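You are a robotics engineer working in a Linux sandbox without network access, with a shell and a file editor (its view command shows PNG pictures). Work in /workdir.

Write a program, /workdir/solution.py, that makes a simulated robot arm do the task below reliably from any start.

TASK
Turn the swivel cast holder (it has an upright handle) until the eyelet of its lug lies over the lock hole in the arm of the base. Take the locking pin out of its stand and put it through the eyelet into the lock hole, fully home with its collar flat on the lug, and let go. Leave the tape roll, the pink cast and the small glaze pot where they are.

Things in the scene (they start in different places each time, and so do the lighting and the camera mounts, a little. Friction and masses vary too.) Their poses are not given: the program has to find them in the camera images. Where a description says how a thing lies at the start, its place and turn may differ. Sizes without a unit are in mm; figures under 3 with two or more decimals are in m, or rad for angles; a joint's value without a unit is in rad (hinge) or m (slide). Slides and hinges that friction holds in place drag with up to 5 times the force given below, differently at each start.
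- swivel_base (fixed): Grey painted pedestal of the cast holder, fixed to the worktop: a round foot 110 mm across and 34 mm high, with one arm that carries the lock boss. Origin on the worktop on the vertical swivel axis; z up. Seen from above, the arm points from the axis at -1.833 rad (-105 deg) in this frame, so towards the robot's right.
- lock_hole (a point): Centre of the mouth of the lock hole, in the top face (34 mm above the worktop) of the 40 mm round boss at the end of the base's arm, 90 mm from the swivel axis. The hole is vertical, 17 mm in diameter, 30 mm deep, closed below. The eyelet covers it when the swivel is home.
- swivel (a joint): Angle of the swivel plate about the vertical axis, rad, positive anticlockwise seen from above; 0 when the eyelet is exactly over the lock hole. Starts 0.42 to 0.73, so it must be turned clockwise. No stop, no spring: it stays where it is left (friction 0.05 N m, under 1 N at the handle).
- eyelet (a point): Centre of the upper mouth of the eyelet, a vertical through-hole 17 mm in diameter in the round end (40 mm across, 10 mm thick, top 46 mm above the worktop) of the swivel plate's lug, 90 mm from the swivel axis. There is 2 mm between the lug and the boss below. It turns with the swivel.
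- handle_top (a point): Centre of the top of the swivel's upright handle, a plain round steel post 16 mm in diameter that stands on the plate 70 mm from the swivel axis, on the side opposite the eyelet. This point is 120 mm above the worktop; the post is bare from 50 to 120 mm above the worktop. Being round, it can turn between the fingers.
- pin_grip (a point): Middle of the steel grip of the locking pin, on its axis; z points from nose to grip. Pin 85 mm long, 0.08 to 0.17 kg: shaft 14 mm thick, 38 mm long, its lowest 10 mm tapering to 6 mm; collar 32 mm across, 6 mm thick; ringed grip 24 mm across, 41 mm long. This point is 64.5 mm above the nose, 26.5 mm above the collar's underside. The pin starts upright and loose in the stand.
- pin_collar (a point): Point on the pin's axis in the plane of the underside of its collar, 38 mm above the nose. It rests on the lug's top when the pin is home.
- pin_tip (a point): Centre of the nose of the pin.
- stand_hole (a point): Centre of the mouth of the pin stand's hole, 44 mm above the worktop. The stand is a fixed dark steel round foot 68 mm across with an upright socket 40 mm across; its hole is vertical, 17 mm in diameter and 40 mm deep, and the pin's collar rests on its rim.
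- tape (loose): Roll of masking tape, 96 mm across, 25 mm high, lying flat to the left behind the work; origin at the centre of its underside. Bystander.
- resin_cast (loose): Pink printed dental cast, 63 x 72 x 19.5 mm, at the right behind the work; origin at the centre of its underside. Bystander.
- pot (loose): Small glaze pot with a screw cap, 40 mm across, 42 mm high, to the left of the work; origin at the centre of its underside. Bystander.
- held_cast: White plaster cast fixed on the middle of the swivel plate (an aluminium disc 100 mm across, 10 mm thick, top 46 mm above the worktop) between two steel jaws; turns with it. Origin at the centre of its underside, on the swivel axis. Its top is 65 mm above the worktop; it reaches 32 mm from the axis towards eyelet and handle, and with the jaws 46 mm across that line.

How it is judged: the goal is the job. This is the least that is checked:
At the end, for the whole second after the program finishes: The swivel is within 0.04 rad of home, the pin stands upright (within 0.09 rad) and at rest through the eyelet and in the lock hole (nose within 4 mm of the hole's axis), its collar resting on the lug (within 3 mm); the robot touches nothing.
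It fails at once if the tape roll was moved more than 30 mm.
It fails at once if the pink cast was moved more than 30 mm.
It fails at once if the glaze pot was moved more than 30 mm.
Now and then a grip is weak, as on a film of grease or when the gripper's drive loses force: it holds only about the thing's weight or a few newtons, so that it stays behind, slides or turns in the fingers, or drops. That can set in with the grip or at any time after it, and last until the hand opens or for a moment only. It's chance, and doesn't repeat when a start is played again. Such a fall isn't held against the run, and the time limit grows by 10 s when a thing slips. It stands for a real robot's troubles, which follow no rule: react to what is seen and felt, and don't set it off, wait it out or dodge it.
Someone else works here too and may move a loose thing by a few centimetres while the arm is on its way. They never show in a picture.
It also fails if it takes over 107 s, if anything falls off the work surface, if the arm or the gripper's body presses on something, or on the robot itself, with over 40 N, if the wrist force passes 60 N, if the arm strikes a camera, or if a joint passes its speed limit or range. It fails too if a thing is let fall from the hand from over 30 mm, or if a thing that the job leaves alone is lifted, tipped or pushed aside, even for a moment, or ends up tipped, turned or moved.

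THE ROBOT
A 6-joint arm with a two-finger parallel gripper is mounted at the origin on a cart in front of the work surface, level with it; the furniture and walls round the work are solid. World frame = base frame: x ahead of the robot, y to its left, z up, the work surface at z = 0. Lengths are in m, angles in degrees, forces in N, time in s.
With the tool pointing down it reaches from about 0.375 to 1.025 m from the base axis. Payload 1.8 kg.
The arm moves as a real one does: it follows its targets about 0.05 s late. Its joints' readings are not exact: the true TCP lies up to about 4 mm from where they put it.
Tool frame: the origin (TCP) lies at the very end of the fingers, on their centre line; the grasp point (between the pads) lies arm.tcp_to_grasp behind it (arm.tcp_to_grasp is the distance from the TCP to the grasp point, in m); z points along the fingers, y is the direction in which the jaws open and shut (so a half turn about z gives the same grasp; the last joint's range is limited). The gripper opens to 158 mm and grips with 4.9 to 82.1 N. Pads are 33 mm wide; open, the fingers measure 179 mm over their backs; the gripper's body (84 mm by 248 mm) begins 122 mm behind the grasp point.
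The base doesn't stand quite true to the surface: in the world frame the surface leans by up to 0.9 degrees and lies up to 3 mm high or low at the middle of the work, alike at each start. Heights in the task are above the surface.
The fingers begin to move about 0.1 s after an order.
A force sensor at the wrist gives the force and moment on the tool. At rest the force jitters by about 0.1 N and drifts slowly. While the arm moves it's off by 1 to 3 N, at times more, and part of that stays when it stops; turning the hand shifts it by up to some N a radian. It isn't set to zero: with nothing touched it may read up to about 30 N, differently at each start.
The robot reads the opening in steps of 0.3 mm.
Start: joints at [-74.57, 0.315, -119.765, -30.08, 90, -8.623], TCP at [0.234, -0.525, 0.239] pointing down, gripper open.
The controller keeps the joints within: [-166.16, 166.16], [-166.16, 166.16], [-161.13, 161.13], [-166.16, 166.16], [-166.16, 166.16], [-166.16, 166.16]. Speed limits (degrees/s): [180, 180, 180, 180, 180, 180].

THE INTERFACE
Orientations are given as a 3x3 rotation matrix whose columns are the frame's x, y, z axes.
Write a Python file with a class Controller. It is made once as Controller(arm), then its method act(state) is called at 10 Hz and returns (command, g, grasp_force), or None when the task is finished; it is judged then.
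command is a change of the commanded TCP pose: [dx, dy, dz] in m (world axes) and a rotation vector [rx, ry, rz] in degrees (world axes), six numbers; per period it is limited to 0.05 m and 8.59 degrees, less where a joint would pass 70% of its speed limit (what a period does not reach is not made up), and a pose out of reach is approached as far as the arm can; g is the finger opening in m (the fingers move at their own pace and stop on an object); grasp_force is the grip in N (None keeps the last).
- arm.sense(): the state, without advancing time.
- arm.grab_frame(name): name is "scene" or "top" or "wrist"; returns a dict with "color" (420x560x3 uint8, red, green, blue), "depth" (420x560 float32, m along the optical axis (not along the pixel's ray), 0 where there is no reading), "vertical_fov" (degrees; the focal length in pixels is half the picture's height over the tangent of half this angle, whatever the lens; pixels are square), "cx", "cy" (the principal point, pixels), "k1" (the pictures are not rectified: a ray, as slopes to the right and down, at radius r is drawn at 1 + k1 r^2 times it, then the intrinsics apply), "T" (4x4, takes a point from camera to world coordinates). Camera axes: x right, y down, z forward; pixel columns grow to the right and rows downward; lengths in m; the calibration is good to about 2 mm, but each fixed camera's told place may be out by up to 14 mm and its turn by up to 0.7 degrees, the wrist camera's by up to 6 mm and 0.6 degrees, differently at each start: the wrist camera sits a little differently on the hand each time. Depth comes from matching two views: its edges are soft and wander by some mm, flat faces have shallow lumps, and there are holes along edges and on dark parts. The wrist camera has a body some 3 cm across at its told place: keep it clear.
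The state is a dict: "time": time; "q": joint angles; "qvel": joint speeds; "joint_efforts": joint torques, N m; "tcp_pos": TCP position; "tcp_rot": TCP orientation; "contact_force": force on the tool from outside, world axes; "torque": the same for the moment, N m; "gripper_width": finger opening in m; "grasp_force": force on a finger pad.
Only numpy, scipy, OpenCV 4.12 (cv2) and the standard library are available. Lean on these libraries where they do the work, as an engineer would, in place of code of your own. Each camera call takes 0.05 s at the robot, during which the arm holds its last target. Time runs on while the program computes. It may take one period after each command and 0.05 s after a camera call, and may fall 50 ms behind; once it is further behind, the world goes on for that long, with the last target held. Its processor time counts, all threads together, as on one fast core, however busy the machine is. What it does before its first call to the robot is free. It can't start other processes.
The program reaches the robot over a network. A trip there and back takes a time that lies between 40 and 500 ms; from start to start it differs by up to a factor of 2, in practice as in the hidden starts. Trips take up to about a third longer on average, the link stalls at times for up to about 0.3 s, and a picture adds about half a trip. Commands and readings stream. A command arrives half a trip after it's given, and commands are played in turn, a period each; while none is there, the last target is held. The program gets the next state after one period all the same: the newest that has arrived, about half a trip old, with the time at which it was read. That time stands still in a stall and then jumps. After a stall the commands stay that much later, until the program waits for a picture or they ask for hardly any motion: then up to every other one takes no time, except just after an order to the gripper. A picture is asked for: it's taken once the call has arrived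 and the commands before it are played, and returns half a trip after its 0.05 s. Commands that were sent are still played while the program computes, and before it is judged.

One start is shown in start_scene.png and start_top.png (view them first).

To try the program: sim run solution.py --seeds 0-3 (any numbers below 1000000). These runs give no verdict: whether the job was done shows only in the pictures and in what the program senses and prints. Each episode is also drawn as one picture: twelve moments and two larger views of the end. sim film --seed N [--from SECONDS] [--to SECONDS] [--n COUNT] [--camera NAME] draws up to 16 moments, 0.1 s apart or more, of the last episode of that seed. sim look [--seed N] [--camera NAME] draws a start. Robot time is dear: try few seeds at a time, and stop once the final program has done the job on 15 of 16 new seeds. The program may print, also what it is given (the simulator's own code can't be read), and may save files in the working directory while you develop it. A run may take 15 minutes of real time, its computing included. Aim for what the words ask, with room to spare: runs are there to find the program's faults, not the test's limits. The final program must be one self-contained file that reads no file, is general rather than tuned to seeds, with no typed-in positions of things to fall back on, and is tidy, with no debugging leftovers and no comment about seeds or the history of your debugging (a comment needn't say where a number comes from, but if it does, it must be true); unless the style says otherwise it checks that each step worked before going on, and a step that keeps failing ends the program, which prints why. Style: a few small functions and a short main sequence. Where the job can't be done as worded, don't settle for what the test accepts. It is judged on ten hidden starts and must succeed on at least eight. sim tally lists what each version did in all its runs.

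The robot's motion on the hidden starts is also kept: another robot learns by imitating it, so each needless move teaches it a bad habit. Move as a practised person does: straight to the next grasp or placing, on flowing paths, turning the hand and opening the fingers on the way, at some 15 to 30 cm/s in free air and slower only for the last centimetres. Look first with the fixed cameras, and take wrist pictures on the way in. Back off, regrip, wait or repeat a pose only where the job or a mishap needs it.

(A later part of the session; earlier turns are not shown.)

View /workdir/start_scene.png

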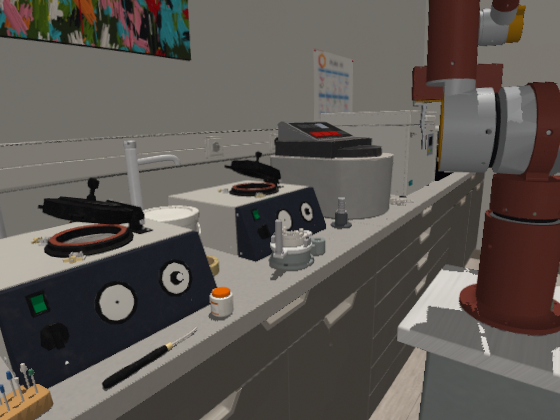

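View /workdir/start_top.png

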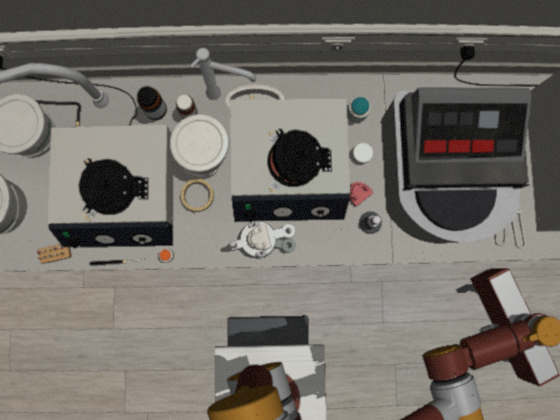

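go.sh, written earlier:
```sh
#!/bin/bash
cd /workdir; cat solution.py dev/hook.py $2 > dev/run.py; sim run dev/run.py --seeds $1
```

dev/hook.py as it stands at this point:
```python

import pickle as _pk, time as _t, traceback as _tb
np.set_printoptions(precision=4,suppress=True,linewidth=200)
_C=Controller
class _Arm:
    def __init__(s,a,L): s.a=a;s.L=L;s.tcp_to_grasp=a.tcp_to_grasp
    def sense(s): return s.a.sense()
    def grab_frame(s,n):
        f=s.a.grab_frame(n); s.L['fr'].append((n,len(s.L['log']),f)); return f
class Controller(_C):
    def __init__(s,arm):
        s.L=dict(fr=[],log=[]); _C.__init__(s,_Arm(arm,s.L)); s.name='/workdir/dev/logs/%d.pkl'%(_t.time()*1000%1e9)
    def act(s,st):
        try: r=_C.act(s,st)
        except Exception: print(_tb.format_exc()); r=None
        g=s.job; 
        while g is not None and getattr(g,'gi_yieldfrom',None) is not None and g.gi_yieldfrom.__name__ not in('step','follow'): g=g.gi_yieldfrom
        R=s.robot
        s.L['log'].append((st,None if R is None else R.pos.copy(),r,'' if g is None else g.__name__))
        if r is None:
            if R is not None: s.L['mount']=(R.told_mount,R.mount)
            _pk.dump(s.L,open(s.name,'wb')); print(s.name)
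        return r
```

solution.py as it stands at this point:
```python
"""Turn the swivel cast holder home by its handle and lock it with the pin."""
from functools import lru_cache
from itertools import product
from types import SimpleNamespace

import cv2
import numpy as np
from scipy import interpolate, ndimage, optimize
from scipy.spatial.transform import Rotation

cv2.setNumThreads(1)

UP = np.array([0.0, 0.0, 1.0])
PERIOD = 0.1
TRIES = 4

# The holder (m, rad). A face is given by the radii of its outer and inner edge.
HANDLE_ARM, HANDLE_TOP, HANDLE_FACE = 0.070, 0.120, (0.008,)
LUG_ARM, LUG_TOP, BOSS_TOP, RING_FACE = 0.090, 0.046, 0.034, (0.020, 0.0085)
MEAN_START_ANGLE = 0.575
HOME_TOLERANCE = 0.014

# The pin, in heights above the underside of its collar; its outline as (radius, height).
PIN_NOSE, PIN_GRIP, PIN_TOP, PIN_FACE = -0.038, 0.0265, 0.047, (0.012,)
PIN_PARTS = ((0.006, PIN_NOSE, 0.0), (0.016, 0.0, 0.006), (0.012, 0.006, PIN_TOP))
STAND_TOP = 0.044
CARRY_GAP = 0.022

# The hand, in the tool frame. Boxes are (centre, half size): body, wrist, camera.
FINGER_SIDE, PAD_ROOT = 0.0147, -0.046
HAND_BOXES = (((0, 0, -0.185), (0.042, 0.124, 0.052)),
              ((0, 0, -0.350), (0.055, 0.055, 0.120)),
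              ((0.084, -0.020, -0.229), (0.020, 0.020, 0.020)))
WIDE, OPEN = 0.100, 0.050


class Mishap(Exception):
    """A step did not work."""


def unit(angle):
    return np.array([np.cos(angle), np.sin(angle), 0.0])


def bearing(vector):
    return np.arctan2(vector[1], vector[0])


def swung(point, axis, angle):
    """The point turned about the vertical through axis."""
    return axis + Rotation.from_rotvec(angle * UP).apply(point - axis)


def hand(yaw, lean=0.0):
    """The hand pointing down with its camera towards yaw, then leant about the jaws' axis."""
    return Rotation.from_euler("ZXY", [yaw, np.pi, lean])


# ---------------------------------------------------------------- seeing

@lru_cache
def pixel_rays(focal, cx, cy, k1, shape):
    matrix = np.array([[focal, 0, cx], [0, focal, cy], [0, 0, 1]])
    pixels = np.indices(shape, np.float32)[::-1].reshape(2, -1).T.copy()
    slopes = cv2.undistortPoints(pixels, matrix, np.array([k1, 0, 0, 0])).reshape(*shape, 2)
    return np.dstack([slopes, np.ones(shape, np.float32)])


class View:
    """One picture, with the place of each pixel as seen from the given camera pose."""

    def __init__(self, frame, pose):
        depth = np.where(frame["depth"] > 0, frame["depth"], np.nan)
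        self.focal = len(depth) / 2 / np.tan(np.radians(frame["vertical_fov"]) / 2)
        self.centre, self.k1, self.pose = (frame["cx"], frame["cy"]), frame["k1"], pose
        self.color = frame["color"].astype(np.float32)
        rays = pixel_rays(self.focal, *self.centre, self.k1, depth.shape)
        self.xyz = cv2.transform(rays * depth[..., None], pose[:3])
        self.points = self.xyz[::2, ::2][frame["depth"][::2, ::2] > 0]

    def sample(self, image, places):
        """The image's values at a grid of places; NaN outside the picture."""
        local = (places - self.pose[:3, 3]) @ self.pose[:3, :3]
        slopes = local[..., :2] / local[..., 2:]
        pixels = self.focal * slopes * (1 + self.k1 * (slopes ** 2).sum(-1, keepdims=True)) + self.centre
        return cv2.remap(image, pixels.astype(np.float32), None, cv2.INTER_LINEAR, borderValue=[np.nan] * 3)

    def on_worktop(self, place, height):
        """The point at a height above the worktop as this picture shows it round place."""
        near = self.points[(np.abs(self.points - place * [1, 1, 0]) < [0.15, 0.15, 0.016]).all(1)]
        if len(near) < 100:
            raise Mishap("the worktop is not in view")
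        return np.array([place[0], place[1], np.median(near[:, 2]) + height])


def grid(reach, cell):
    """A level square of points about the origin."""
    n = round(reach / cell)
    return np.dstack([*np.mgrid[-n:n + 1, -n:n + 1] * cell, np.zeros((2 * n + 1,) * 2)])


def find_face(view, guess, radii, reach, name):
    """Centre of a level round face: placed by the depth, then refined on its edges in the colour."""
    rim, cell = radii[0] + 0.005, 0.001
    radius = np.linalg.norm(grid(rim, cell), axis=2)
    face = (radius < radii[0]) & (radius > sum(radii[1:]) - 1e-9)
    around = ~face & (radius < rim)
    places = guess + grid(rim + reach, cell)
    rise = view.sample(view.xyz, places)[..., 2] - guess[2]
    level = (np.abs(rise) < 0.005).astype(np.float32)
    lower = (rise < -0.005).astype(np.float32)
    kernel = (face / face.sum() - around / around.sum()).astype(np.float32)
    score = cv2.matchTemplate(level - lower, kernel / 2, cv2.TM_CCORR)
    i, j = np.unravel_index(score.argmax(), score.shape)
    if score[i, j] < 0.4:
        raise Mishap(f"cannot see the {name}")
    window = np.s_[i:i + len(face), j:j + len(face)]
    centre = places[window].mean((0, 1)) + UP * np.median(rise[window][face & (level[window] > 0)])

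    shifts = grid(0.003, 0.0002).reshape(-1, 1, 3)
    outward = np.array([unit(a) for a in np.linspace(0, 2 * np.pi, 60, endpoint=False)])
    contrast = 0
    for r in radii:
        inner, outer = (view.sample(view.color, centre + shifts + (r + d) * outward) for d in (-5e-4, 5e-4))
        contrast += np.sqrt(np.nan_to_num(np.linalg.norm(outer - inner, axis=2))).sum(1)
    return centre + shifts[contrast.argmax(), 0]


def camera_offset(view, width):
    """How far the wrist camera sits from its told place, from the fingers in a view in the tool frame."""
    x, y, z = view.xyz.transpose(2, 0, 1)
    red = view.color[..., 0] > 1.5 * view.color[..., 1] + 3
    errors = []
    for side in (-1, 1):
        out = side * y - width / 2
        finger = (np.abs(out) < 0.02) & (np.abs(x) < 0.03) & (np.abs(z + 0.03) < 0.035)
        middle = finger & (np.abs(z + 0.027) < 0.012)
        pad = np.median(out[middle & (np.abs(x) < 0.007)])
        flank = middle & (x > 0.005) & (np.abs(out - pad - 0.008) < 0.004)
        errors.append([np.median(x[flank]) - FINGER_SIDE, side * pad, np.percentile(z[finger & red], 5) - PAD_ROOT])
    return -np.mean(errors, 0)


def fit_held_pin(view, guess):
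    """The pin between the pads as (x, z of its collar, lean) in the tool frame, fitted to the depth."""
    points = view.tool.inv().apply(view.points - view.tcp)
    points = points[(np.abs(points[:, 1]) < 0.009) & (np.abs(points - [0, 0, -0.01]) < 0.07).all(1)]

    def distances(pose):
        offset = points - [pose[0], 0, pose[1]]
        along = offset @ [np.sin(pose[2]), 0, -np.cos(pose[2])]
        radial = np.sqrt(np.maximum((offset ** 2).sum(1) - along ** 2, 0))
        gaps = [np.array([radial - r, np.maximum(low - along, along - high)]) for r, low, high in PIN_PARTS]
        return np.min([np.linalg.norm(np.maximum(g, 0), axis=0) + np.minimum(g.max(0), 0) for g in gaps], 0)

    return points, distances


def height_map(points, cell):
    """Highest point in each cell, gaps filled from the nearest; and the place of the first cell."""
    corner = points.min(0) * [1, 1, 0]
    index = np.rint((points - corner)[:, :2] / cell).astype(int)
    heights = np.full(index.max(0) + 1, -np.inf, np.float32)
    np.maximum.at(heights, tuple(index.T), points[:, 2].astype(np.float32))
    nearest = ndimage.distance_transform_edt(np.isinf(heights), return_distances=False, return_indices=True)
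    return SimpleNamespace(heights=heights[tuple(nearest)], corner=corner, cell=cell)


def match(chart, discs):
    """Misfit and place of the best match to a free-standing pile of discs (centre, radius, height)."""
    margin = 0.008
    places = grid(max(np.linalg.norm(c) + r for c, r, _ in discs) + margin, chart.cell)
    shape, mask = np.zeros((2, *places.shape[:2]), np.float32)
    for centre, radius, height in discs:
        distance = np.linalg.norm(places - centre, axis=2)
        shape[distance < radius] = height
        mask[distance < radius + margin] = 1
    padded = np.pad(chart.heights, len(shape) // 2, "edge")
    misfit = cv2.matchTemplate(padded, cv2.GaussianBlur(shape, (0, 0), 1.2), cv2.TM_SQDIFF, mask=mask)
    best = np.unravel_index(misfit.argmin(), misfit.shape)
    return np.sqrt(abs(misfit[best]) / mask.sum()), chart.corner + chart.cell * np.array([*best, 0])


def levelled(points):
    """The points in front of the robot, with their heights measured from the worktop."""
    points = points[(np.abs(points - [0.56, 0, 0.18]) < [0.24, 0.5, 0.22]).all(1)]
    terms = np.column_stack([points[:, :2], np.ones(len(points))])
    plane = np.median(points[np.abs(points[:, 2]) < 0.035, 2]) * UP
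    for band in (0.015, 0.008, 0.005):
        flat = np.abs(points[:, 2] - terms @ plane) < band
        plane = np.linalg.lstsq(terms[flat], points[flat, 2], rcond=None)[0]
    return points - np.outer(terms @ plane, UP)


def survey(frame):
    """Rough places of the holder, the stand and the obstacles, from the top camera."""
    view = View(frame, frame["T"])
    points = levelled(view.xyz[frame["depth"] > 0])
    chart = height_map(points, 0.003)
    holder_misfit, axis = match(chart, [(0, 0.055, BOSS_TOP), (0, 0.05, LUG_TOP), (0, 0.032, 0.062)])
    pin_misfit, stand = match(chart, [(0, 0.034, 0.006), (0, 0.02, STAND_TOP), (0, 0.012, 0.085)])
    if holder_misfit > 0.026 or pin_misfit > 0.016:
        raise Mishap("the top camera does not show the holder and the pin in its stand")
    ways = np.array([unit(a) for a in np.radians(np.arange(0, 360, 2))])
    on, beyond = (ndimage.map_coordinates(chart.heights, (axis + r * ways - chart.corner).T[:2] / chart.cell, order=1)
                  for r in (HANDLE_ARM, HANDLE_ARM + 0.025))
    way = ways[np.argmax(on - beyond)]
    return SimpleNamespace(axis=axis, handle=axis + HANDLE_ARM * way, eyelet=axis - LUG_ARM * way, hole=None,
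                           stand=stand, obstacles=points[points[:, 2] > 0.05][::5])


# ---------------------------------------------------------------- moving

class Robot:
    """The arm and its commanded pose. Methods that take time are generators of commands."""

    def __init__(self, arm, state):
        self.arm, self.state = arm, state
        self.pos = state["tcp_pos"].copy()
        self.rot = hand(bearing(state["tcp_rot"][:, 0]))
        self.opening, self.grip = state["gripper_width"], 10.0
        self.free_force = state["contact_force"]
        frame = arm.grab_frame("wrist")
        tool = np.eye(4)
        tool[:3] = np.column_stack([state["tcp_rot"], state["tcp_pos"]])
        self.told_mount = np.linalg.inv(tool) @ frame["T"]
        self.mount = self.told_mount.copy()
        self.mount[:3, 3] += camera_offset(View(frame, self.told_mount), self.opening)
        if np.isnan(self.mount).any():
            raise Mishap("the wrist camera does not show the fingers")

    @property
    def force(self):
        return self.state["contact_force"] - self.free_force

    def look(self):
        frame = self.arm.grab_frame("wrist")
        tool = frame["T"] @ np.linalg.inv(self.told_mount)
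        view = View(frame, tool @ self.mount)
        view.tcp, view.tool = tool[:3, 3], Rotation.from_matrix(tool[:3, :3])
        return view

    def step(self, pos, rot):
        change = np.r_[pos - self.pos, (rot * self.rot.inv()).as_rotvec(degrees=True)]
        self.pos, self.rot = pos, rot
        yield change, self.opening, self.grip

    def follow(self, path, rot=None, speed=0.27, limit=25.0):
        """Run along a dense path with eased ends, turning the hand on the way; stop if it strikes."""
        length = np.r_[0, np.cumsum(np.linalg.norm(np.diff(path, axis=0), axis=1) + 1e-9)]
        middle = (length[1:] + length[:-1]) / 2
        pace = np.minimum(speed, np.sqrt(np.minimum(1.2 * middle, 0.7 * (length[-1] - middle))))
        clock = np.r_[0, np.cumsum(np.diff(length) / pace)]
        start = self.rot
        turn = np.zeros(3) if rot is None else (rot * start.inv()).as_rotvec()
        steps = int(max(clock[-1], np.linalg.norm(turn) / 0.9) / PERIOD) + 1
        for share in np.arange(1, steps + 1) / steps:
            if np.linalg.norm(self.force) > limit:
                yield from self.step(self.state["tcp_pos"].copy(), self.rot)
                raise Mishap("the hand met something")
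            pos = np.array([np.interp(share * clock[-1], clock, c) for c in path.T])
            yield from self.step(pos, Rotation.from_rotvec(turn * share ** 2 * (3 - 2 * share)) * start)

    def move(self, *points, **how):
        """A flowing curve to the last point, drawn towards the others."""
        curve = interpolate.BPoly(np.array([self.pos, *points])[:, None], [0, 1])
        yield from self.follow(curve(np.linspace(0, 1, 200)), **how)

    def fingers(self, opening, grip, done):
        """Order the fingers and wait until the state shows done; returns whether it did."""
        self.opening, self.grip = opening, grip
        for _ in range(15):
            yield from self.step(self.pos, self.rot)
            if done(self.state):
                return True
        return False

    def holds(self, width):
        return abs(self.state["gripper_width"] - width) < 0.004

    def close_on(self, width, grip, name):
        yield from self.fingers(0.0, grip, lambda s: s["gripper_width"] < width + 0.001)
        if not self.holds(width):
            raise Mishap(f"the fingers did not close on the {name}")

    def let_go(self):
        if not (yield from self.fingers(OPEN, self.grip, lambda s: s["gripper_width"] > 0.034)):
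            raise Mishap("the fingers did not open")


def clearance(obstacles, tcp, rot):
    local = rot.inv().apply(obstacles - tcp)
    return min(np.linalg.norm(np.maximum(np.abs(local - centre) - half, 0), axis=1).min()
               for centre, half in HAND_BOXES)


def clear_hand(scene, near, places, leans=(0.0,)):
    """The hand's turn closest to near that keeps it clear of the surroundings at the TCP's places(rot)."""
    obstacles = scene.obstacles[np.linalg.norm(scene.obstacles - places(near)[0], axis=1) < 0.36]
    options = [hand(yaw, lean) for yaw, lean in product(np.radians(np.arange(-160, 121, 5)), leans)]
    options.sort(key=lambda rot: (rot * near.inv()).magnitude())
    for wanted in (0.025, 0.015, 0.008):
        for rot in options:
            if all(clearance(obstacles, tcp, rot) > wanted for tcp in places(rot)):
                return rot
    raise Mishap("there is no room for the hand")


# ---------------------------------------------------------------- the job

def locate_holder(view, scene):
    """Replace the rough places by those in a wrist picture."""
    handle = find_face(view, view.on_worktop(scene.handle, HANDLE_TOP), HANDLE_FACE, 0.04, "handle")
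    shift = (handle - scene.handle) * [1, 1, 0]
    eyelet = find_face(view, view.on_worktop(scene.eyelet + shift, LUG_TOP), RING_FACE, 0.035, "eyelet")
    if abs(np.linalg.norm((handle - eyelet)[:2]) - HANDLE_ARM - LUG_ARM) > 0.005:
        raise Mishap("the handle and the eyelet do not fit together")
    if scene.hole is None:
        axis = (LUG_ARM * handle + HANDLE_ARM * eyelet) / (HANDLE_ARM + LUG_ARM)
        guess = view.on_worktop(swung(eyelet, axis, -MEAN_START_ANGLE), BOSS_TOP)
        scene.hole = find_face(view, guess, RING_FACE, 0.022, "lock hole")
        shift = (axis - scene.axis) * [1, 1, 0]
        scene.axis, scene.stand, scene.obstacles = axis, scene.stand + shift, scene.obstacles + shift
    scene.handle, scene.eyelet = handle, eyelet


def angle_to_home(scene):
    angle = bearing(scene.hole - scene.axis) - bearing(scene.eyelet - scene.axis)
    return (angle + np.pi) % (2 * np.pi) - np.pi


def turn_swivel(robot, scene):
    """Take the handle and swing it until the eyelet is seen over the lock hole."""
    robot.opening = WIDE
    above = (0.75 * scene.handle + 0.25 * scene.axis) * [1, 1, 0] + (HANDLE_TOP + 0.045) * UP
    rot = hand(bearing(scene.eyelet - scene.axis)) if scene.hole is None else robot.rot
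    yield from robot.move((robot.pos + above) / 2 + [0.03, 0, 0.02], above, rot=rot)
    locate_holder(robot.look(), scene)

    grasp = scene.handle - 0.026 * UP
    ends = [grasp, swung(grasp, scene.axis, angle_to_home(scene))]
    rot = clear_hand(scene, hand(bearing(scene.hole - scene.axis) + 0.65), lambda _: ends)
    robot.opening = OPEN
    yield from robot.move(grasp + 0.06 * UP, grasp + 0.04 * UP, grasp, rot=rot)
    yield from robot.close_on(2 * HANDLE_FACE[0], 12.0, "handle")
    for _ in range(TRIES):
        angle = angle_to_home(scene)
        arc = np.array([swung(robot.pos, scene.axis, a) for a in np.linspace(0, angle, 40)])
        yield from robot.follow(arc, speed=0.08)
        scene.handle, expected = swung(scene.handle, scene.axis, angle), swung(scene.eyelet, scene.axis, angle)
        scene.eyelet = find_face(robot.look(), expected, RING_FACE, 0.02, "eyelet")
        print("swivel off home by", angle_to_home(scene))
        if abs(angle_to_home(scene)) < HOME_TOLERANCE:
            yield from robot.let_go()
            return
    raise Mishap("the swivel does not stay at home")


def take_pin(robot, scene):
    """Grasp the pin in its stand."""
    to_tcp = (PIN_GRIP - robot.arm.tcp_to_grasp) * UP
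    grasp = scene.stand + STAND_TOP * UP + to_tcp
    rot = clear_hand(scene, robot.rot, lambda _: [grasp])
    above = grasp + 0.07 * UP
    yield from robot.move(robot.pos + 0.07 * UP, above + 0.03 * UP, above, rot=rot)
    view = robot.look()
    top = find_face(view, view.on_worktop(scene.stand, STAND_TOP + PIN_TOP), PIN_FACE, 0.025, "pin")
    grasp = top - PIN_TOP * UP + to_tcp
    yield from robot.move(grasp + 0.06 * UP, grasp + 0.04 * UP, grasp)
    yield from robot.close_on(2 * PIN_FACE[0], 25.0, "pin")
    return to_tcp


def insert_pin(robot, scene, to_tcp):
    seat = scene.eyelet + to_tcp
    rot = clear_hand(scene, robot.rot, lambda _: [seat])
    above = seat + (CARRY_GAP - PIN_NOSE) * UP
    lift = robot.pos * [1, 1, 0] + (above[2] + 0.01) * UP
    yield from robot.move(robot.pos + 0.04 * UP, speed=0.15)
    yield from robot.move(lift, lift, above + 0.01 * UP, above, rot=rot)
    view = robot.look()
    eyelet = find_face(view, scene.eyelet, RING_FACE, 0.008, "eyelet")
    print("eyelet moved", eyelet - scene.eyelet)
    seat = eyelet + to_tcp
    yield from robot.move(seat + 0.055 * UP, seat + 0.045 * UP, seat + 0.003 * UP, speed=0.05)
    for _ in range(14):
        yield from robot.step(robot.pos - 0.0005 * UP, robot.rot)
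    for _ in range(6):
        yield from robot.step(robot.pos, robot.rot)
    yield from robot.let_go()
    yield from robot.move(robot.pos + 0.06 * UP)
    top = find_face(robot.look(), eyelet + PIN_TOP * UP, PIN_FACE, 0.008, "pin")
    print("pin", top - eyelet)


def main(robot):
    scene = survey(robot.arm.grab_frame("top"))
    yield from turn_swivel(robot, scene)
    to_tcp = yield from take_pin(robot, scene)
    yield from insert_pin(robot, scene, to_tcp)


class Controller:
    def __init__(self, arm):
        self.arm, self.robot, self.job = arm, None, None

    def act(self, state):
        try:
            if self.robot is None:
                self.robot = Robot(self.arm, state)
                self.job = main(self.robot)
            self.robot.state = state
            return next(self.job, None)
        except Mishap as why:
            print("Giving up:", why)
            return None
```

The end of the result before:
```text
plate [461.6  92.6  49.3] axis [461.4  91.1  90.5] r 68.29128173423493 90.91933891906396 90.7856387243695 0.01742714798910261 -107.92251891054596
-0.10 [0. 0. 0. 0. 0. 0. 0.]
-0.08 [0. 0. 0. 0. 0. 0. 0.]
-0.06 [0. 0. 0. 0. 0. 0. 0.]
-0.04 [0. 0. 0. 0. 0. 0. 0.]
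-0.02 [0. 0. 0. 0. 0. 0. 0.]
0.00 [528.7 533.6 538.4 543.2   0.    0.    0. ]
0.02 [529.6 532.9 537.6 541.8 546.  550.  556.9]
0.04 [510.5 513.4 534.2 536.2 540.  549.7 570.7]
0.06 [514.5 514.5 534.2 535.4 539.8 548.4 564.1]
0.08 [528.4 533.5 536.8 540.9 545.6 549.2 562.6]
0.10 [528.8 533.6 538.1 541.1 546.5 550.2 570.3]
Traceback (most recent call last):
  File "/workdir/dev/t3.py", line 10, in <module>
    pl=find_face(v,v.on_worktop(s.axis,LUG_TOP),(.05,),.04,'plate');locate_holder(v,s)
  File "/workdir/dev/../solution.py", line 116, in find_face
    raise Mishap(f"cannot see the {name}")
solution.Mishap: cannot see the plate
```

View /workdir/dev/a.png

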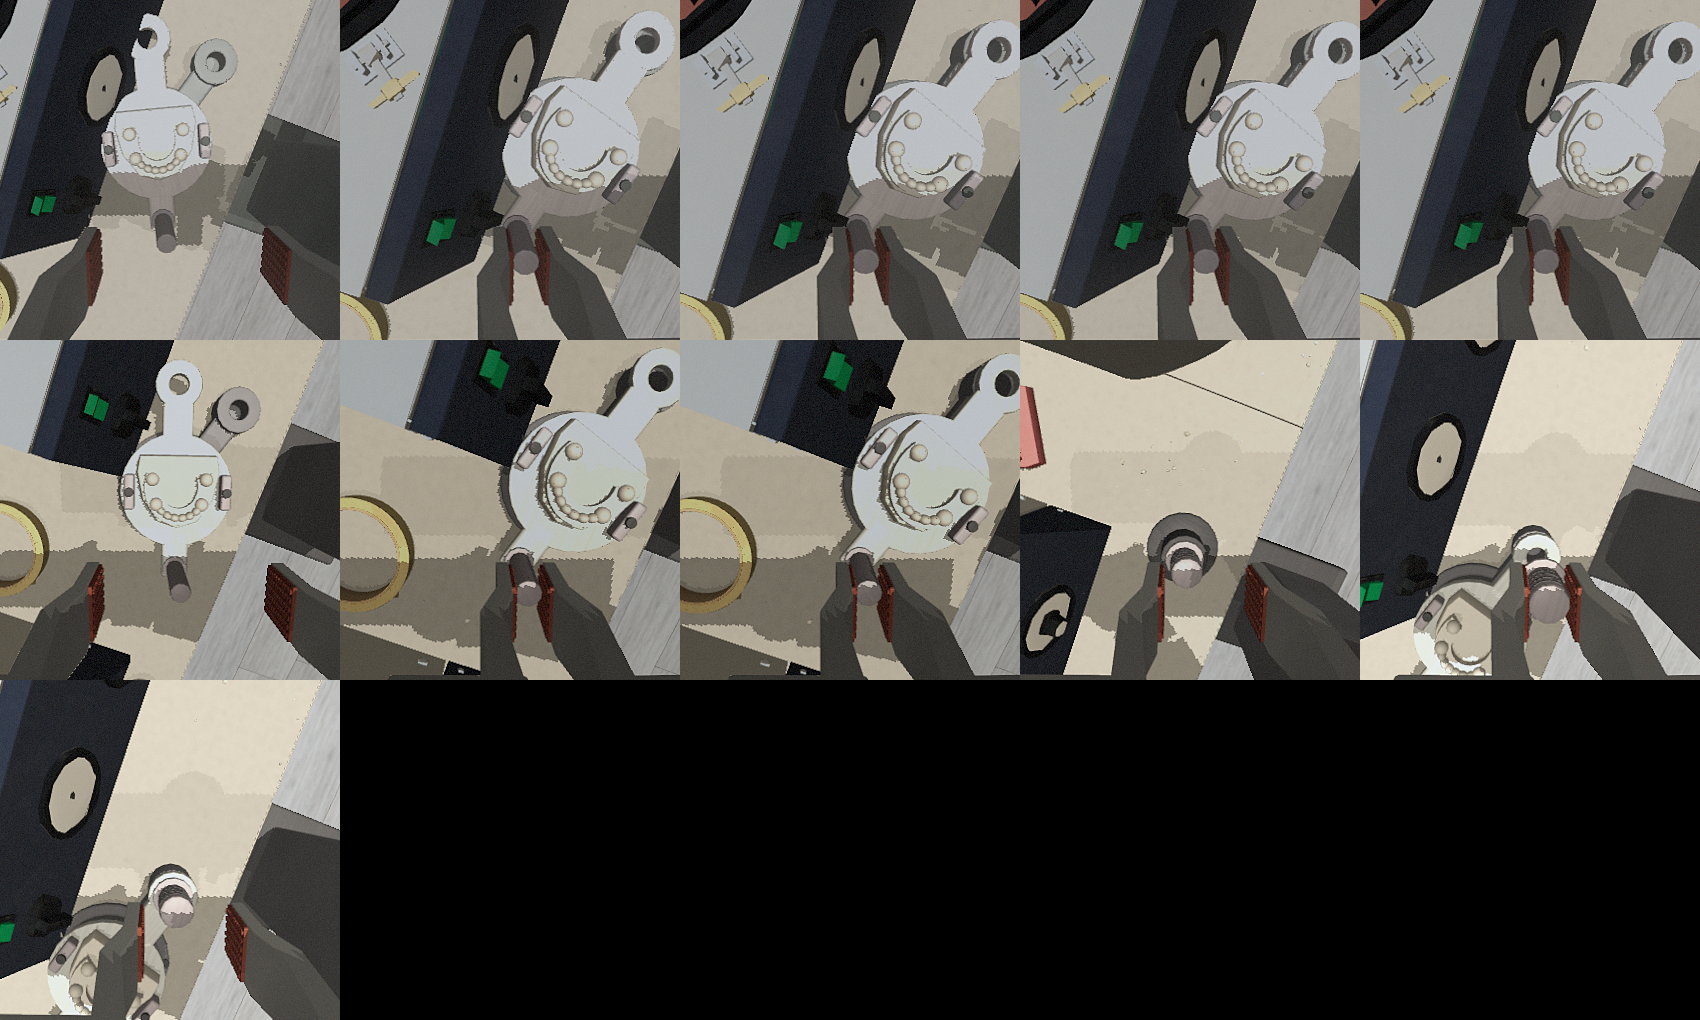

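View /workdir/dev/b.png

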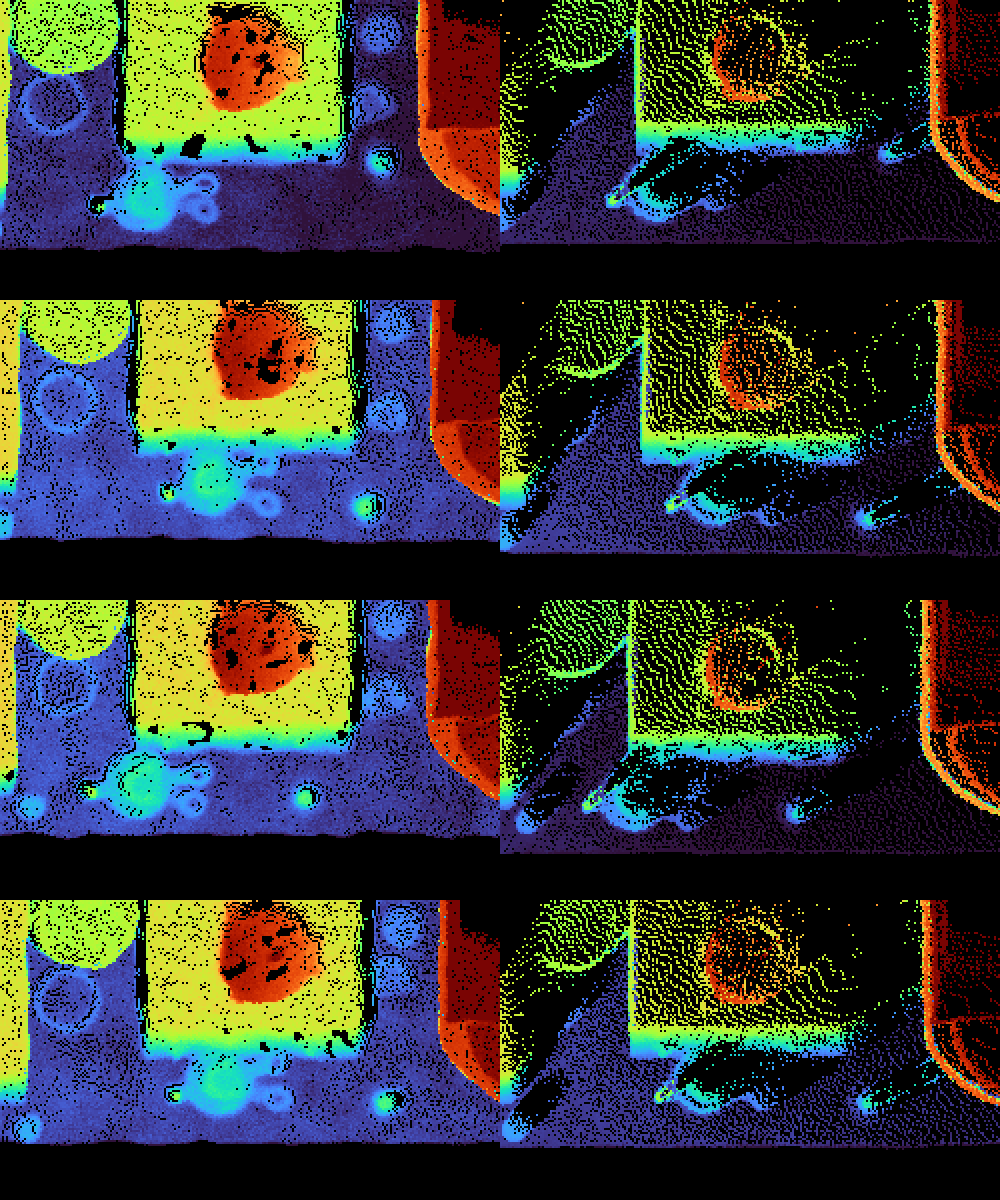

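```bash
cd /workdir/dev; sed -i 's/for p in sorted(glob.glob(.logs\/\*.pkl.)):/for p in []:/' t3.py; python3 t3.py && python3 -c "
import cv2,numpy as np
cv2.imwrite('a.png',np.hstack([cv2.imread('a.png'),cv2.imread('b.png')]))"
```

View /workdir/dev/a.png

```text
[-2.3 15.6  0. ] 476 452
```

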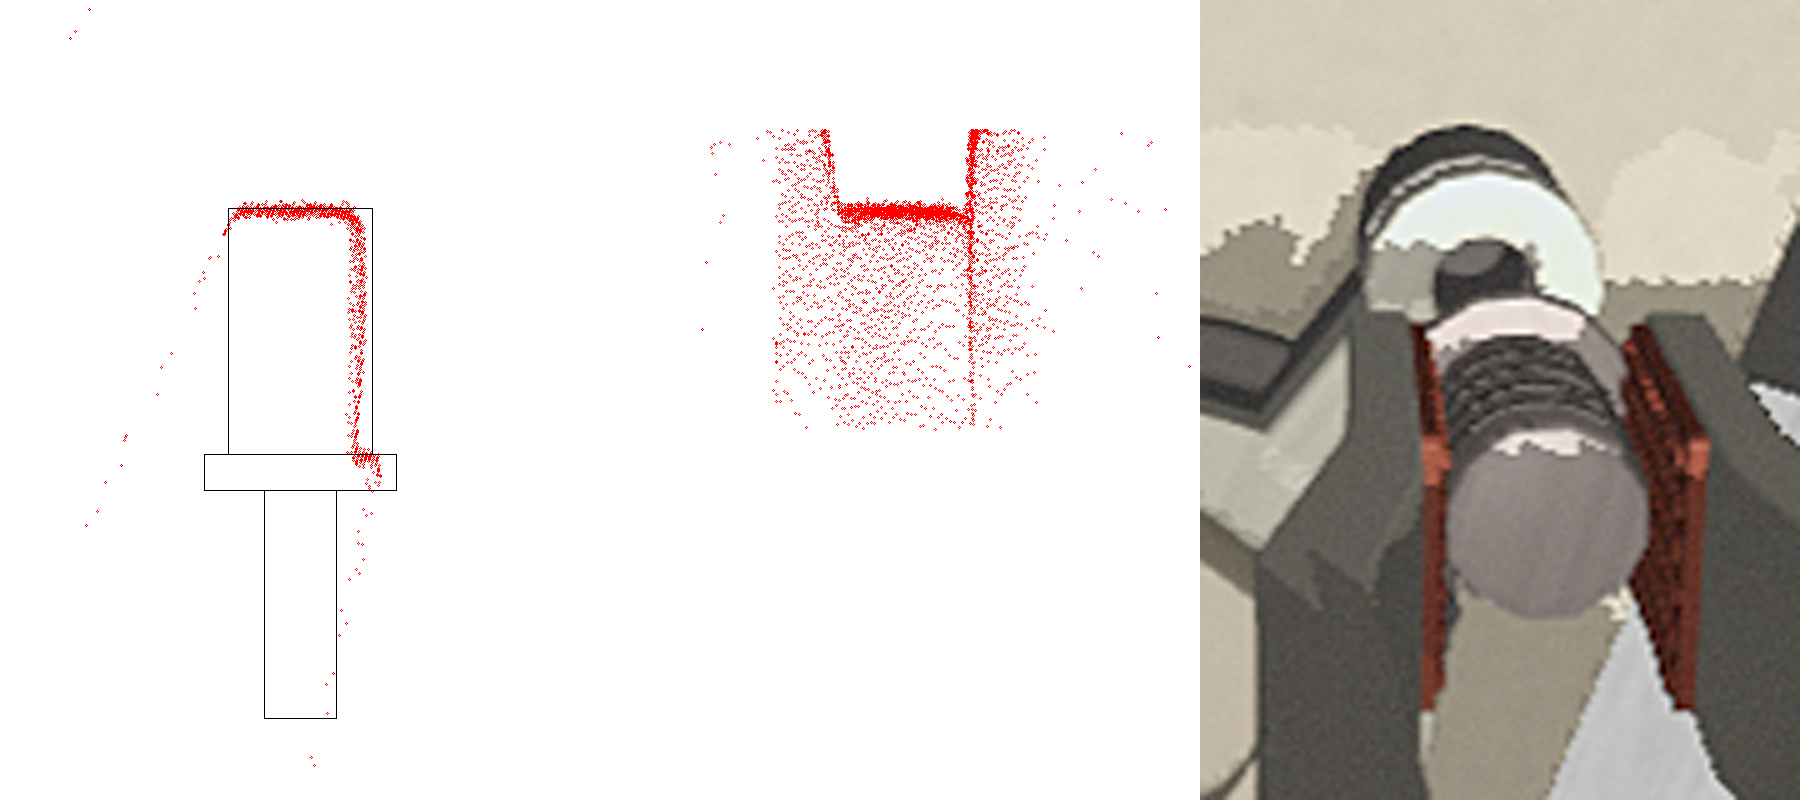

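```bash
cd /workdir; python3 - <<'E'
s=open('solution.py').read()
s=s[:s.index('# ---------------------------------------------------------------- moving')]
a=s.index('def fit_held_pin');b=s.index('def height_map')
s=s[:a]+'''def pin_distance(pose, points):
    """Signed distances from the pin's surface; pose is (x, z of the collar, lean) in the tool frame."""
    offset = points - [pose[0], 0, pose[1]]
    along = offset @ [np.sin(pose[2]), 0, -np.cos(pose[2])]
    radial = np.sqrt(np.maximum((offset ** 2).sum(1) - along ** 2, 0))
    gaps = [np.array([radial - r, np.maximum(low - along, along - high)]) for r, low, high in PIN_PARTS]
    return np.min([np.linalg.norm(np.maximum(g, 0), axis=0) + np.minimum(g.max(0), 0) for g in gaps], 0)


def fit_held_pin(view, expected):
    """The pin's pose between the pads, fitted to the depth; it may have slid or turned since expected."""
    points = view.tool.inv().apply(view.points - view.tcp)
    points = points[(np.abs(points - [0, 0, -0.01]) < [0.05, 0.009, 0.06]).all(1)]
    if len(points) < 100:
        raise Mishap("cannot see the pin in the hand")
    for slide, turn in product((0, 0.012, 0.024), (0, 0.4, -0.4)):
        fit = optimize.least_squares(pin_distance, expected + [0, slide, turn], args=(points,), loss="cauchy",
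                                     f_scale=0.001, x_scale=[0.001, 0.001, 0.02], max_nfev=30)
        if np.mean(np.abs(fit.fun) < 0.0015) > 0.75:
            return fit.x
    raise Mishap("cannot tell how the pin sits in the hand")


'''+s[b:]
a=s.index('    kernel = (face');b=s.index('    window = ')
s=s[:a]+'''    inside, outside = ((part / part.sum() / 2).astype(np.float32) for part in (face, around))
    agree = cv2.matchTemplate(level - lower, inside - outside, cv2.TM_CCORR)
    visible = cv2.matchTemplate(level + lower, inside + outside, cv2.TM_CCORR)
    score = agree / np.maximum(visible, 0.7)
    i, j = np.unravel_index(score.argmax(), score.shape)
    if score[i, j] < 0.45:
        raise Mishap(f"cannot see the {name}")
'''+s[b:]
s=s.replace('HOME_TOLERANCE = 0.014','HOME_TOLERANCE = 0.022').replace('CARRY_GAP = 0.022','CARRY_GAP = 0.028')
s=s.replace('WIDE, OPEN = 0.100, 0.050','START = np.array([0.234, -0.525, 0.239])\nWIDE, OPEN = 0.100, 0.050')
s+='''# ---------------------------------------------------------------- moving

def timed(path, speed):
    """Times along a dense path that starts and ends at rest and slows for its bends."""
    legs = np.diff(path, axis=0)
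    lengths = np.linalg.norm(legs, axis=1) + 1e-9
    bend = np.linalg.norm(np.gradient(legs / lengths[:, None], axis=0), axis=1) / lengths
    pace = np.minimum(speed, np.sqrt(0.8 / (bend + 1e-6)))
    pace[[0, -1]] = 0.012
    ahead = np.subtract.outer(np.cumsum(lengths), np.cumsum(lengths))
    pace = np.sqrt((pace ** 2 + np.maximum(1.2 * ahead, -0.7 * ahead)).min(1))
    return np.r_[0, np.cumsum(lengths / pace)]


class Robot:
    """The arm and its commanded pose. Methods that take time are generators of commands."""

    def __init__(self, arm, state):
        self.arm, self.state = arm, state
        self.pos, self.rot = START, hand(bearing(state["tcp_rot"][:, 0]))
        self.opening, self.grip, self.held = state["gripper_width"], 10.0, None
        self.free_force = state["contact_force"]
        frame = arm.grab_frame("wrist")
        tool = np.eye(4)
        tool[:3] = np.column_stack([state["tcp_rot"], state["tcp_pos"]])
        self.told_mount = np.linalg.inv(tool) @ frame["T"]
        self.mount = self.told_mount.copy()
        self.mount[:3, 3] += camera_offset(View(frame, self.told_mount), self.opening)
        if np.isnan(self.mount).any():
            raise Mishap("the wrist camera does not show the fingers")

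    def look(self):
        frame = self.arm.grab_frame("wrist")
        tool = frame["T"] @ np.linalg.inv(self.told_mount)
        view = View(frame, tool @ self.mount)
        view.tcp, view.tool = tool[:3, 3], Rotation.from_matrix(tool[:3, :3])
        return view

    def step(self, pos, rot):
        change = np.r_[pos - self.pos, (rot * self.rot.inv()).as_rotvec(degrees=True)]
        self.pos, self.rot = pos, rot
        yield change, self.opening, self.grip

    def check(self, limit):
        """Raise if the held thing is gone or the hand presses on something."""
        if self.held and abs(self.state["gripper_width"] - self.held.width) > 0.004:
            name, self.held = self.held.name, None
            raise Mishap(f"the {name} slipped from the fingers")
        if np.linalg.norm(self.state["contact_force"] - self.free_force) > limit:
            back = self.state["tcp_pos"] - self.pos
            count = int(np.linalg.norm(back) / 0.03) + 1
            for _ in range(count):
                yield from self.step(self.pos + back / count, self.rot)
            raise Mishap("the hand met something")

    def wait(self, done, limit=np.inf):
        """Hold still until done(state); returns whether that came about."""
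        for _ in range(15):
            yield from self.step(self.pos, self.rot)
            yield from self.check(limit)
            if done(self.state):
                return True
        return False

    def follow(self, path, rot=None, speed=0.27, limit=25.0):
        """Run along a dense path, turning the hand on the way."""
        clock, start = timed(path, speed), self.rot
        turn = np.zeros(3) if rot is None else (rot * start.inv()).as_rotvec()
        steps = int(max(clock[-1], np.linalg.norm(turn) / 0.9) / PERIOD) + 1
        for share in np.arange(1, steps + 1) / steps:
            pos = np.array([np.interp(share * clock[-1], clock, c) for c in path.T])
            yield from self.step(pos, Rotation.from_rotvec(turn * share ** 2 * (3 - 2 * share)) * start)
            yield from self.check(limit)

    def move(self, *points, **how):
        """Go by way of the points to the last one, rounding the corners."""
        degree = min(len(points), 2)
        knots = np.pad(np.linspace(0, 1, len(points) + 2 - degree), degree, "edge")
        curve = interpolate.BSpline(knots, np.array([self.pos, *points]), degree)
        yield from self.follow(curve(np.linspace(0, 1, 200)), **how)

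    def close_on(self, width, grip, name):
        self.opening, self.grip = 0.0, grip
        yield from self.wait(lambda s: s["gripper_width"] < width + 0.001)
        if abs(self.state["gripper_width"] - width) > 0.004:
            raise Mishap(f"the fingers did not close on the {name}")
        self.held = SimpleNamespace(name=name, width=width)

    def let_go(self, opening):
        width = self.state["gripper_width"]
        self.opening, self.held = opening, None
        if not (yield from self.wait(lambda s: s["gripper_width"] > min(width + 0.003, opening - 0.003))):
            raise Mishap("the fingers did not open")


def clearance(obstacles, tcp, rot):
    local = rot.inv().apply(obstacles - tcp)
    return min(np.linalg.norm(np.maximum(np.abs(local - centre) - half, 0), axis=1).min()
               for centre, half in HAND_BOXES)


def clear_hand(scene, near, places, lean=0.0):
    """The hand's turn closest to near that keeps it clear of the surroundings at the TCP's places."""
    obstacles = scene.obstacles[np.linalg.norm(scene.obstacles - places[0], axis=1) < 0.36]
    yaw = bearing(near.apply([1, 0, 0]))
    yaws = sorted(np.r_[yaw, np.radians(np.arange(-160, 121, 5))], key=lambda a: abs(a - yaw))
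    for wanted, yaw in product((0.022, 0.014, 0.007), yaws):
        if all(clearance(obstacles, tcp, hand(yaw, lean)) > wanted for tcp in places):
            return hand(yaw, lean)
    raise Mishap("there is no room for the hand")


# ---------------------------------------------------------------- the swivel

def locate_holder(view, scene):
    """Replace the rough places by those in a wrist picture."""
    handle = find_face(view, view.on_worktop(scene.handle, HANDLE_TOP), HANDLE_FACE, 0.04, "handle")
    shift = (handle - scene.handle) * [1, 1, 0]
    eyelet = find_face(view, view.on_worktop(scene.eyelet + shift, LUG_TOP), RING_FACE, 0.035, "eyelet")
    if abs(np.linalg.norm((handle - eyelet)[:2]) - HANDLE_ARM - LUG_ARM) > 0.005:
        raise Mishap("the handle and the eyelet do not fit together")
    if scene.hole is None:
        axis = (LUG_ARM * handle + HANDLE_ARM * eyelet) / (HANDLE_ARM + LUG_ARM)
        guess = view.on_worktop(swung(eyelet, axis, -MEAN_START_ANGLE), BOSS_TOP)
        scene.hole = find_face(view, guess, RING_FACE, 0.022, "lock hole")
        shift = (axis - scene.axis) * [1, 1, 0]
        scene.axis, scene.stand, scene.obstacles = axis, scene.stand + shift, scene.obstacles + shift
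    scene.handle, scene.eyelet = handle, eyelet


def angle_to_home(scene):
    angle = bearing(scene.hole - scene.axis) - bearing(scene.eyelet - scene.axis)
    return (angle + np.pi) % (2 * np.pi) - np.pi


def take_handle(robot, scene):
    robot.opening, robot.held = WIDE, None
    above = (0.75 * scene.handle + 0.25 * scene.axis) * [1, 1, 0] + (HANDLE_TOP + 0.045) * UP
    rot = hand(bearing(scene.eyelet - scene.axis)) if scene.hole is None else robot.rot
    via = (robot.pos + above) / 2 * [1, 1, 0] + max(robot.pos[2], above[2]) * UP
    yield from robot.move(via, above, rot=rot)
    locate_holder(robot.look(), scene)
    grasp = scene.handle - 0.017 * UP
    ends = [grasp, swung(grasp, scene.axis, angle_to_home(scene))]
    # With the camera a little to one side of the lug, the eyelet stays in view at home.
    rot = clear_hand(scene, hand(bearing(scene.hole - scene.axis) + 0.65), ends)
    robot.opening = 0.04
    yield from robot.move(grasp + 0.045 * UP, grasp, rot=rot)
    yield from robot.close_on(2 * HANDLE_FACE[0], 8.0, "handle")


def turn_swivel(robot, scene):
    """Take the handle and swing it until the eyelet is seen over the lock hole."""
    yield from take_handle(robot, scene)
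    start = robot.state["tcp_pos"]
    for _ in range(TRIES):
        angle = angle_to_home(scene)
        yield from robot.follow(np.array([swung(start, scene.axis, a) for a in np.linspace(0, angle, 60)]), speed=0.08)
        yield from robot.step(robot.pos, robot.rot)
        scene.handle, scene.eyelet = (swung(p, scene.axis, angle) for p in (scene.handle, scene.eyelet))
        view = robot.look()
        scene.eyelet, start = find_face(view, scene.eyelet, RING_FACE, 0.02, "eyelet"), view.tcp
        print("off", angle_to_home(scene), robot.pos - view.tcp)
        if abs(angle_to_home(scene)) < HOME_TOLERANCE:
            yield from robot.let_go(0.032)
            return
    raise Mishap("the swivel does not come home")


# ---------------------------------------------------------------- the pin

def upright_pin(view, place):
    """The collar of a pin that stands at place, at whatever depth."""
    column = view.points[(np.linalg.norm((view.points - place)[:, :2], axis=1) < 0.02)
                         & (view.points[:, 2] < view.tcp[2] - 0.008), 2]
    if len(column) < 30 or np.percentile(column, 90) < STAND_TOP + PIN_TOP - 0.015:
        raise Mishap("cannot see the pin")
    guess = np.array([*place[:2], np.percentile(column, 90)])
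    return find_face(view, guess, PIN_FACE, 0.02, "pin") - PIN_TOP * UP


def is_home(collar, scene):
    return np.linalg.norm((collar - scene.hole)[:2]) < 0.005 and abs(collar[2] - scene.eyelet[2]) < 0.0025


def go_to_stand(robot, scene):
    grasp = scene.stand + (STAND_TOP + GRASP_HEIGHT) * UP
    above = grasp + 0.075 * UP
    rise = robot.pos * [1, 1, 0] + (HANDLE_TOP + 0.03) * UP
    yield from robot.move(rise, rise + 0.2 * (above - rise), above + 0.02 * UP, above,
                          rot=clear_hand(scene, robot.rot, [grasp]))


def find_pin(robot, scene):
    view = robot.look()
    for place in (scene.stand, scene.eyelet):
        try:
            return upright_pin(view, place)
        except Mishap:
            pass
    yield from robot.move((scene.stand + scene.eyelet) / 2 * [1, 1, 0] + 0.24 * UP)
    robot.look()
    raise Mishap("cannot find the pin")


def take_pin(robot, scene, collar):
    grasp = collar + GRASP_HEIGHT * UP
    robot.opening = OPEN
    yield from robot.move(grasp + 0.06 * UP, grasp + 0.04 * UP, grasp, rot=clear_hand(scene, robot.rot, [grasp]))
    yield from robot.close_on(2 * PIN_FACE[0], 25.0, "pin")
    robot.held.pose = np.array([0, GRASP_HEIGHT, 0])


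def tcp_for(collar, rot, pose):
    return collar - rot.apply([pose[0], 0, pose[1]])


def insert_pin(robot, scene):
    """Carry the held pin over the eyelet, look at both, put it home and let go."""
    pose, hover = robot.held.pose, (CARRY_GAP - PIN_NOSE) * UP
    rot = clear_hand(scene, robot.rot, [scene.eyelet + GRASP_HEIGHT * UP], pose[2])
    above = tcp_for(scene.eyelet + hover, rot, pose)
    lift = robot.pos * [1, 1, 0] + (above[2] + 0.012) * UP
    yield from robot.move(lift - 0.03 * UP, lift, lift + 0.3 * (above - lift), above, rot=rot)

    view = robot.look()
    pose = robot.held.pose = fit_held_pin(view, pose)
    eyelet = find_face(view, scene.eyelet, RING_FACE, 0.008, "eyelet")
    print("held", pose, "eyelet moved", eyelet - scene.eyelet)
    hole = eyelet + (scene.hole - scene.eyelet) * [1, 1, 0]
    if abs(pose[2]) > 0.03:
        rot = hand(bearing(rot.apply([1, 0, 0])), pose[2])
    seat = tcp_for(hole, rot, pose)
    robot.grip = 12.0
    yield from robot.move(seat + 0.056 * UP, seat + 0.044 * UP, seat - 0.0005 * UP, rot=rot, speed=0.05, limit=15.0)
    if not (yield from robot.wait(lambda s: s["tcp_pos"][2] < seat[2] + 0.002, limit=20.0)):
        raise Mishap("the pin does not go home")
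    yield from robot.let_go(OPEN)
    yield from robot.move(robot.pos + 0.06 * UP)


def lock_swivel(robot, scene):
    if not robot.held:
        robot.opening = OPEN
        collar = yield from find_pin(robot, scene)
        if is_home(collar, scene):
            return
        yield from take_pin(robot, scene, collar)
    yield from insert_pin(robot, scene)
    collar = upright_pin(robot.look(), scene.eyelet)
    print("collar", collar - scene.eyelet, collar - scene.hole)
    if not is_home(collar, scene):
        raise Mishap("the pin is not home")


# ---------------------------------------------------------------- the job

def persist(step, robot, scene):
    for _ in range(TRIES):
        try:
            return (yield from step(robot, scene))
        except Mishap as why:
            print(f"{robot.state['time']:.1f} s, {step.__name__}: {why}")
    raise Mishap(f"{step.__name__} failed {TRIES} times")


def main(robot):
    scene = survey(robot.arm.grab_frame("top"))
    yield from persist(turn_swivel, robot, scene)
    yield from go_to_stand(robot, scene)
    yield from persist(lock_swivel, robot, scene)
    print("The pin is home.")


class Controller:
    def __init__(self, arm):
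        self.arm, self.robot, self.job = arm, None, None

    def act(self, state):
        try:
            if self.robot is None:
                self.robot = Robot(self.arm, state)
                self.job = main(self.robot)
            self.robot.state = state
            return next(self.job, None)
        except Mishap as why:
            print("Giving up:", why)
            return None
'''
s=s.replace('STAND_TOP = 0.044\n','STAND_TOP = 0.044\nGRASP_HEIGHT = 0.012\n')
open('solution.py','w').write(s)
E
sed -i "s/not in('step','follow')/not in('step','follow','wait','move','check')/" dev/hook.py; dev/go.sh 0-5
```

```text
seed 0: ran (7.32 s, 0.22 s of it while the program computed)
  peaks (forces smoothed over 0.04 s; joint_speed as a share of its limit): {'wrist_N': 8.18, 'joint_speed': 0.23}
  printed:
    4.0 s, turn_swivel: the handle and the eyelet do not fit together
    4.6 s, turn_swivel: the handle and the eyelet do not fit together
    5.1 s, turn_swivel: the handle and the eyelet do not fit together
    5.6 s, turn_swivel: the handle and the eyelet do not fit together
    Giving up: turn_swivel failed 4 times
    /workdir/dev/logs/216353878.pkl
seed 1: ran (19.52 s, 0.28 s of it while the program computed)
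  peaks (forces smoothed over 0.04 s; joint_speed as a share of its limit): {'wrist_N': 22.38, 'joint_speed': 0.25}
  printed:
    off -0.2539783732392795 [ 0.0085 -0.004   0.0054]
    7.4 s, turn_swivel: the handle slipped from the fingers
    off -0.25575936016955625 [ 0.0083 -0.0035  0.0056]
    10.9 s, turn_swivel: the handle slipped from the fingers
    off -0.25352044205660906 [ 0.0082 -0.004   0.0054]
    14.4 s, turn_swivel: the handle slipped from the fingers
    off -0.2559339548987163 [ 0.0081 -0.0038  0.0054]
    18.0 s, turn_swivel: the handle slipped from the fingers
    Giving up: turn_swivel failed 4 times
    /workdir/dev/logs/216353878.pkl
seed 2: ran (28.77 s, 0.25 s of it while the program computed)
  peaks (forces smoothed over 0.04 s; joint_speed as a share of its limit): {'wrist_N': 22.73, 'joint_speed': 0.25}
  printed:
    off -0.0021041880254313305 [ 0.0018 -0.0039  0.0007]
    14.1 s, lock_swivel: the pin slipped from the fingers
    held [-0.0004  0.011  -0.003 ] eyelet moved [ 0.0002 -0.0002 -0.0008]
    21.4 s, lock_swivel: the hand met something
    held [-0.0011  0.0108  0.0153] eyelet moved [-0.0004 -0.     -0.0008]
    collar [ 0.001  -0.0018 -0.0008] [ 0.001  -0.0024  0.0117]
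    The pin is home.
    /workdir/dev/logs/216353878.pkl
seed 3: ran (20.07 s, 0.23 s of it while the program computed)
  peaks (forces smoothed over 0.04 s; joint_speed as a share of its limit): {'wrist_N': 23.13, 'joint_speed': 0.22}
  printed:
    off 0.010994562491894122 [ 0.0008 -0.0012  0.0015]
    held [-0.0029  0.0105  0.0187] eyelet moved [0.0002 0.0008 0.0003]
    collar [ 0.0006 -0.0006  0.0008] [-0.0005 -0.0008  0.0133]
    The pin is home.
    /workdir/dev/logs/216353878.pkl
seed 4: ran (20.75 s, 0.17 s of it while the program computed)
  peaks (forces smoothed over 0.04 s; joint_speed as a share of its limit): {'wrist_N': 14.86, 'joint_speed': 0.53}
  printed:
    off -0.01596115088962602 [ 0.0019 -0.0023  0.002 ]
    held [ 0.0023  0.0113 -0.0142] eyelet moved [-0.0008 -0.0026  0.0005]
    collar [-0.0014 -0.0018  0.0004] [-0.0001 -0.0026  0.0131]
    The pin is home.
    /workdir/dev/logs/216365920.pkl
seed 5: ran (22.22 s, 0.05 s of it while the program computed)
  peaks (forces smoothed over 0.04 s; joint_speed as a share of its limit): {'wrist_N': 12.12, 'joint_speed': 0.23}
  printed:
    off -0.0057041990051383 [ 0.002  -0.0039  0.001 ]
    held [-0.0007  0.011   0.0066] eyelet moved [-0.0016  0.0012 -0.0005]
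    collar [ 0.0006  0.0004 -0.0003] [0.0011 0.0003 0.0121]
    The pin is home.
    /workdir/dev/logs/216375369.pkl
seed 0 drawn, picture: /workdir/pics/film_15_0.png
seed 1 drawn, picture: /workdir/pics/film_15_1.png
seed 2 drawn, picture: /workdir/pics/film_15_2.png
seed 3 drawn, picture: /workdir/pics/film_15_3.png
seed 4 drawn, picture: /workdir/pics/film_15_4.png
seed 5 drawn, picture: /workdir/pics/film_15_5.png
6 run
```

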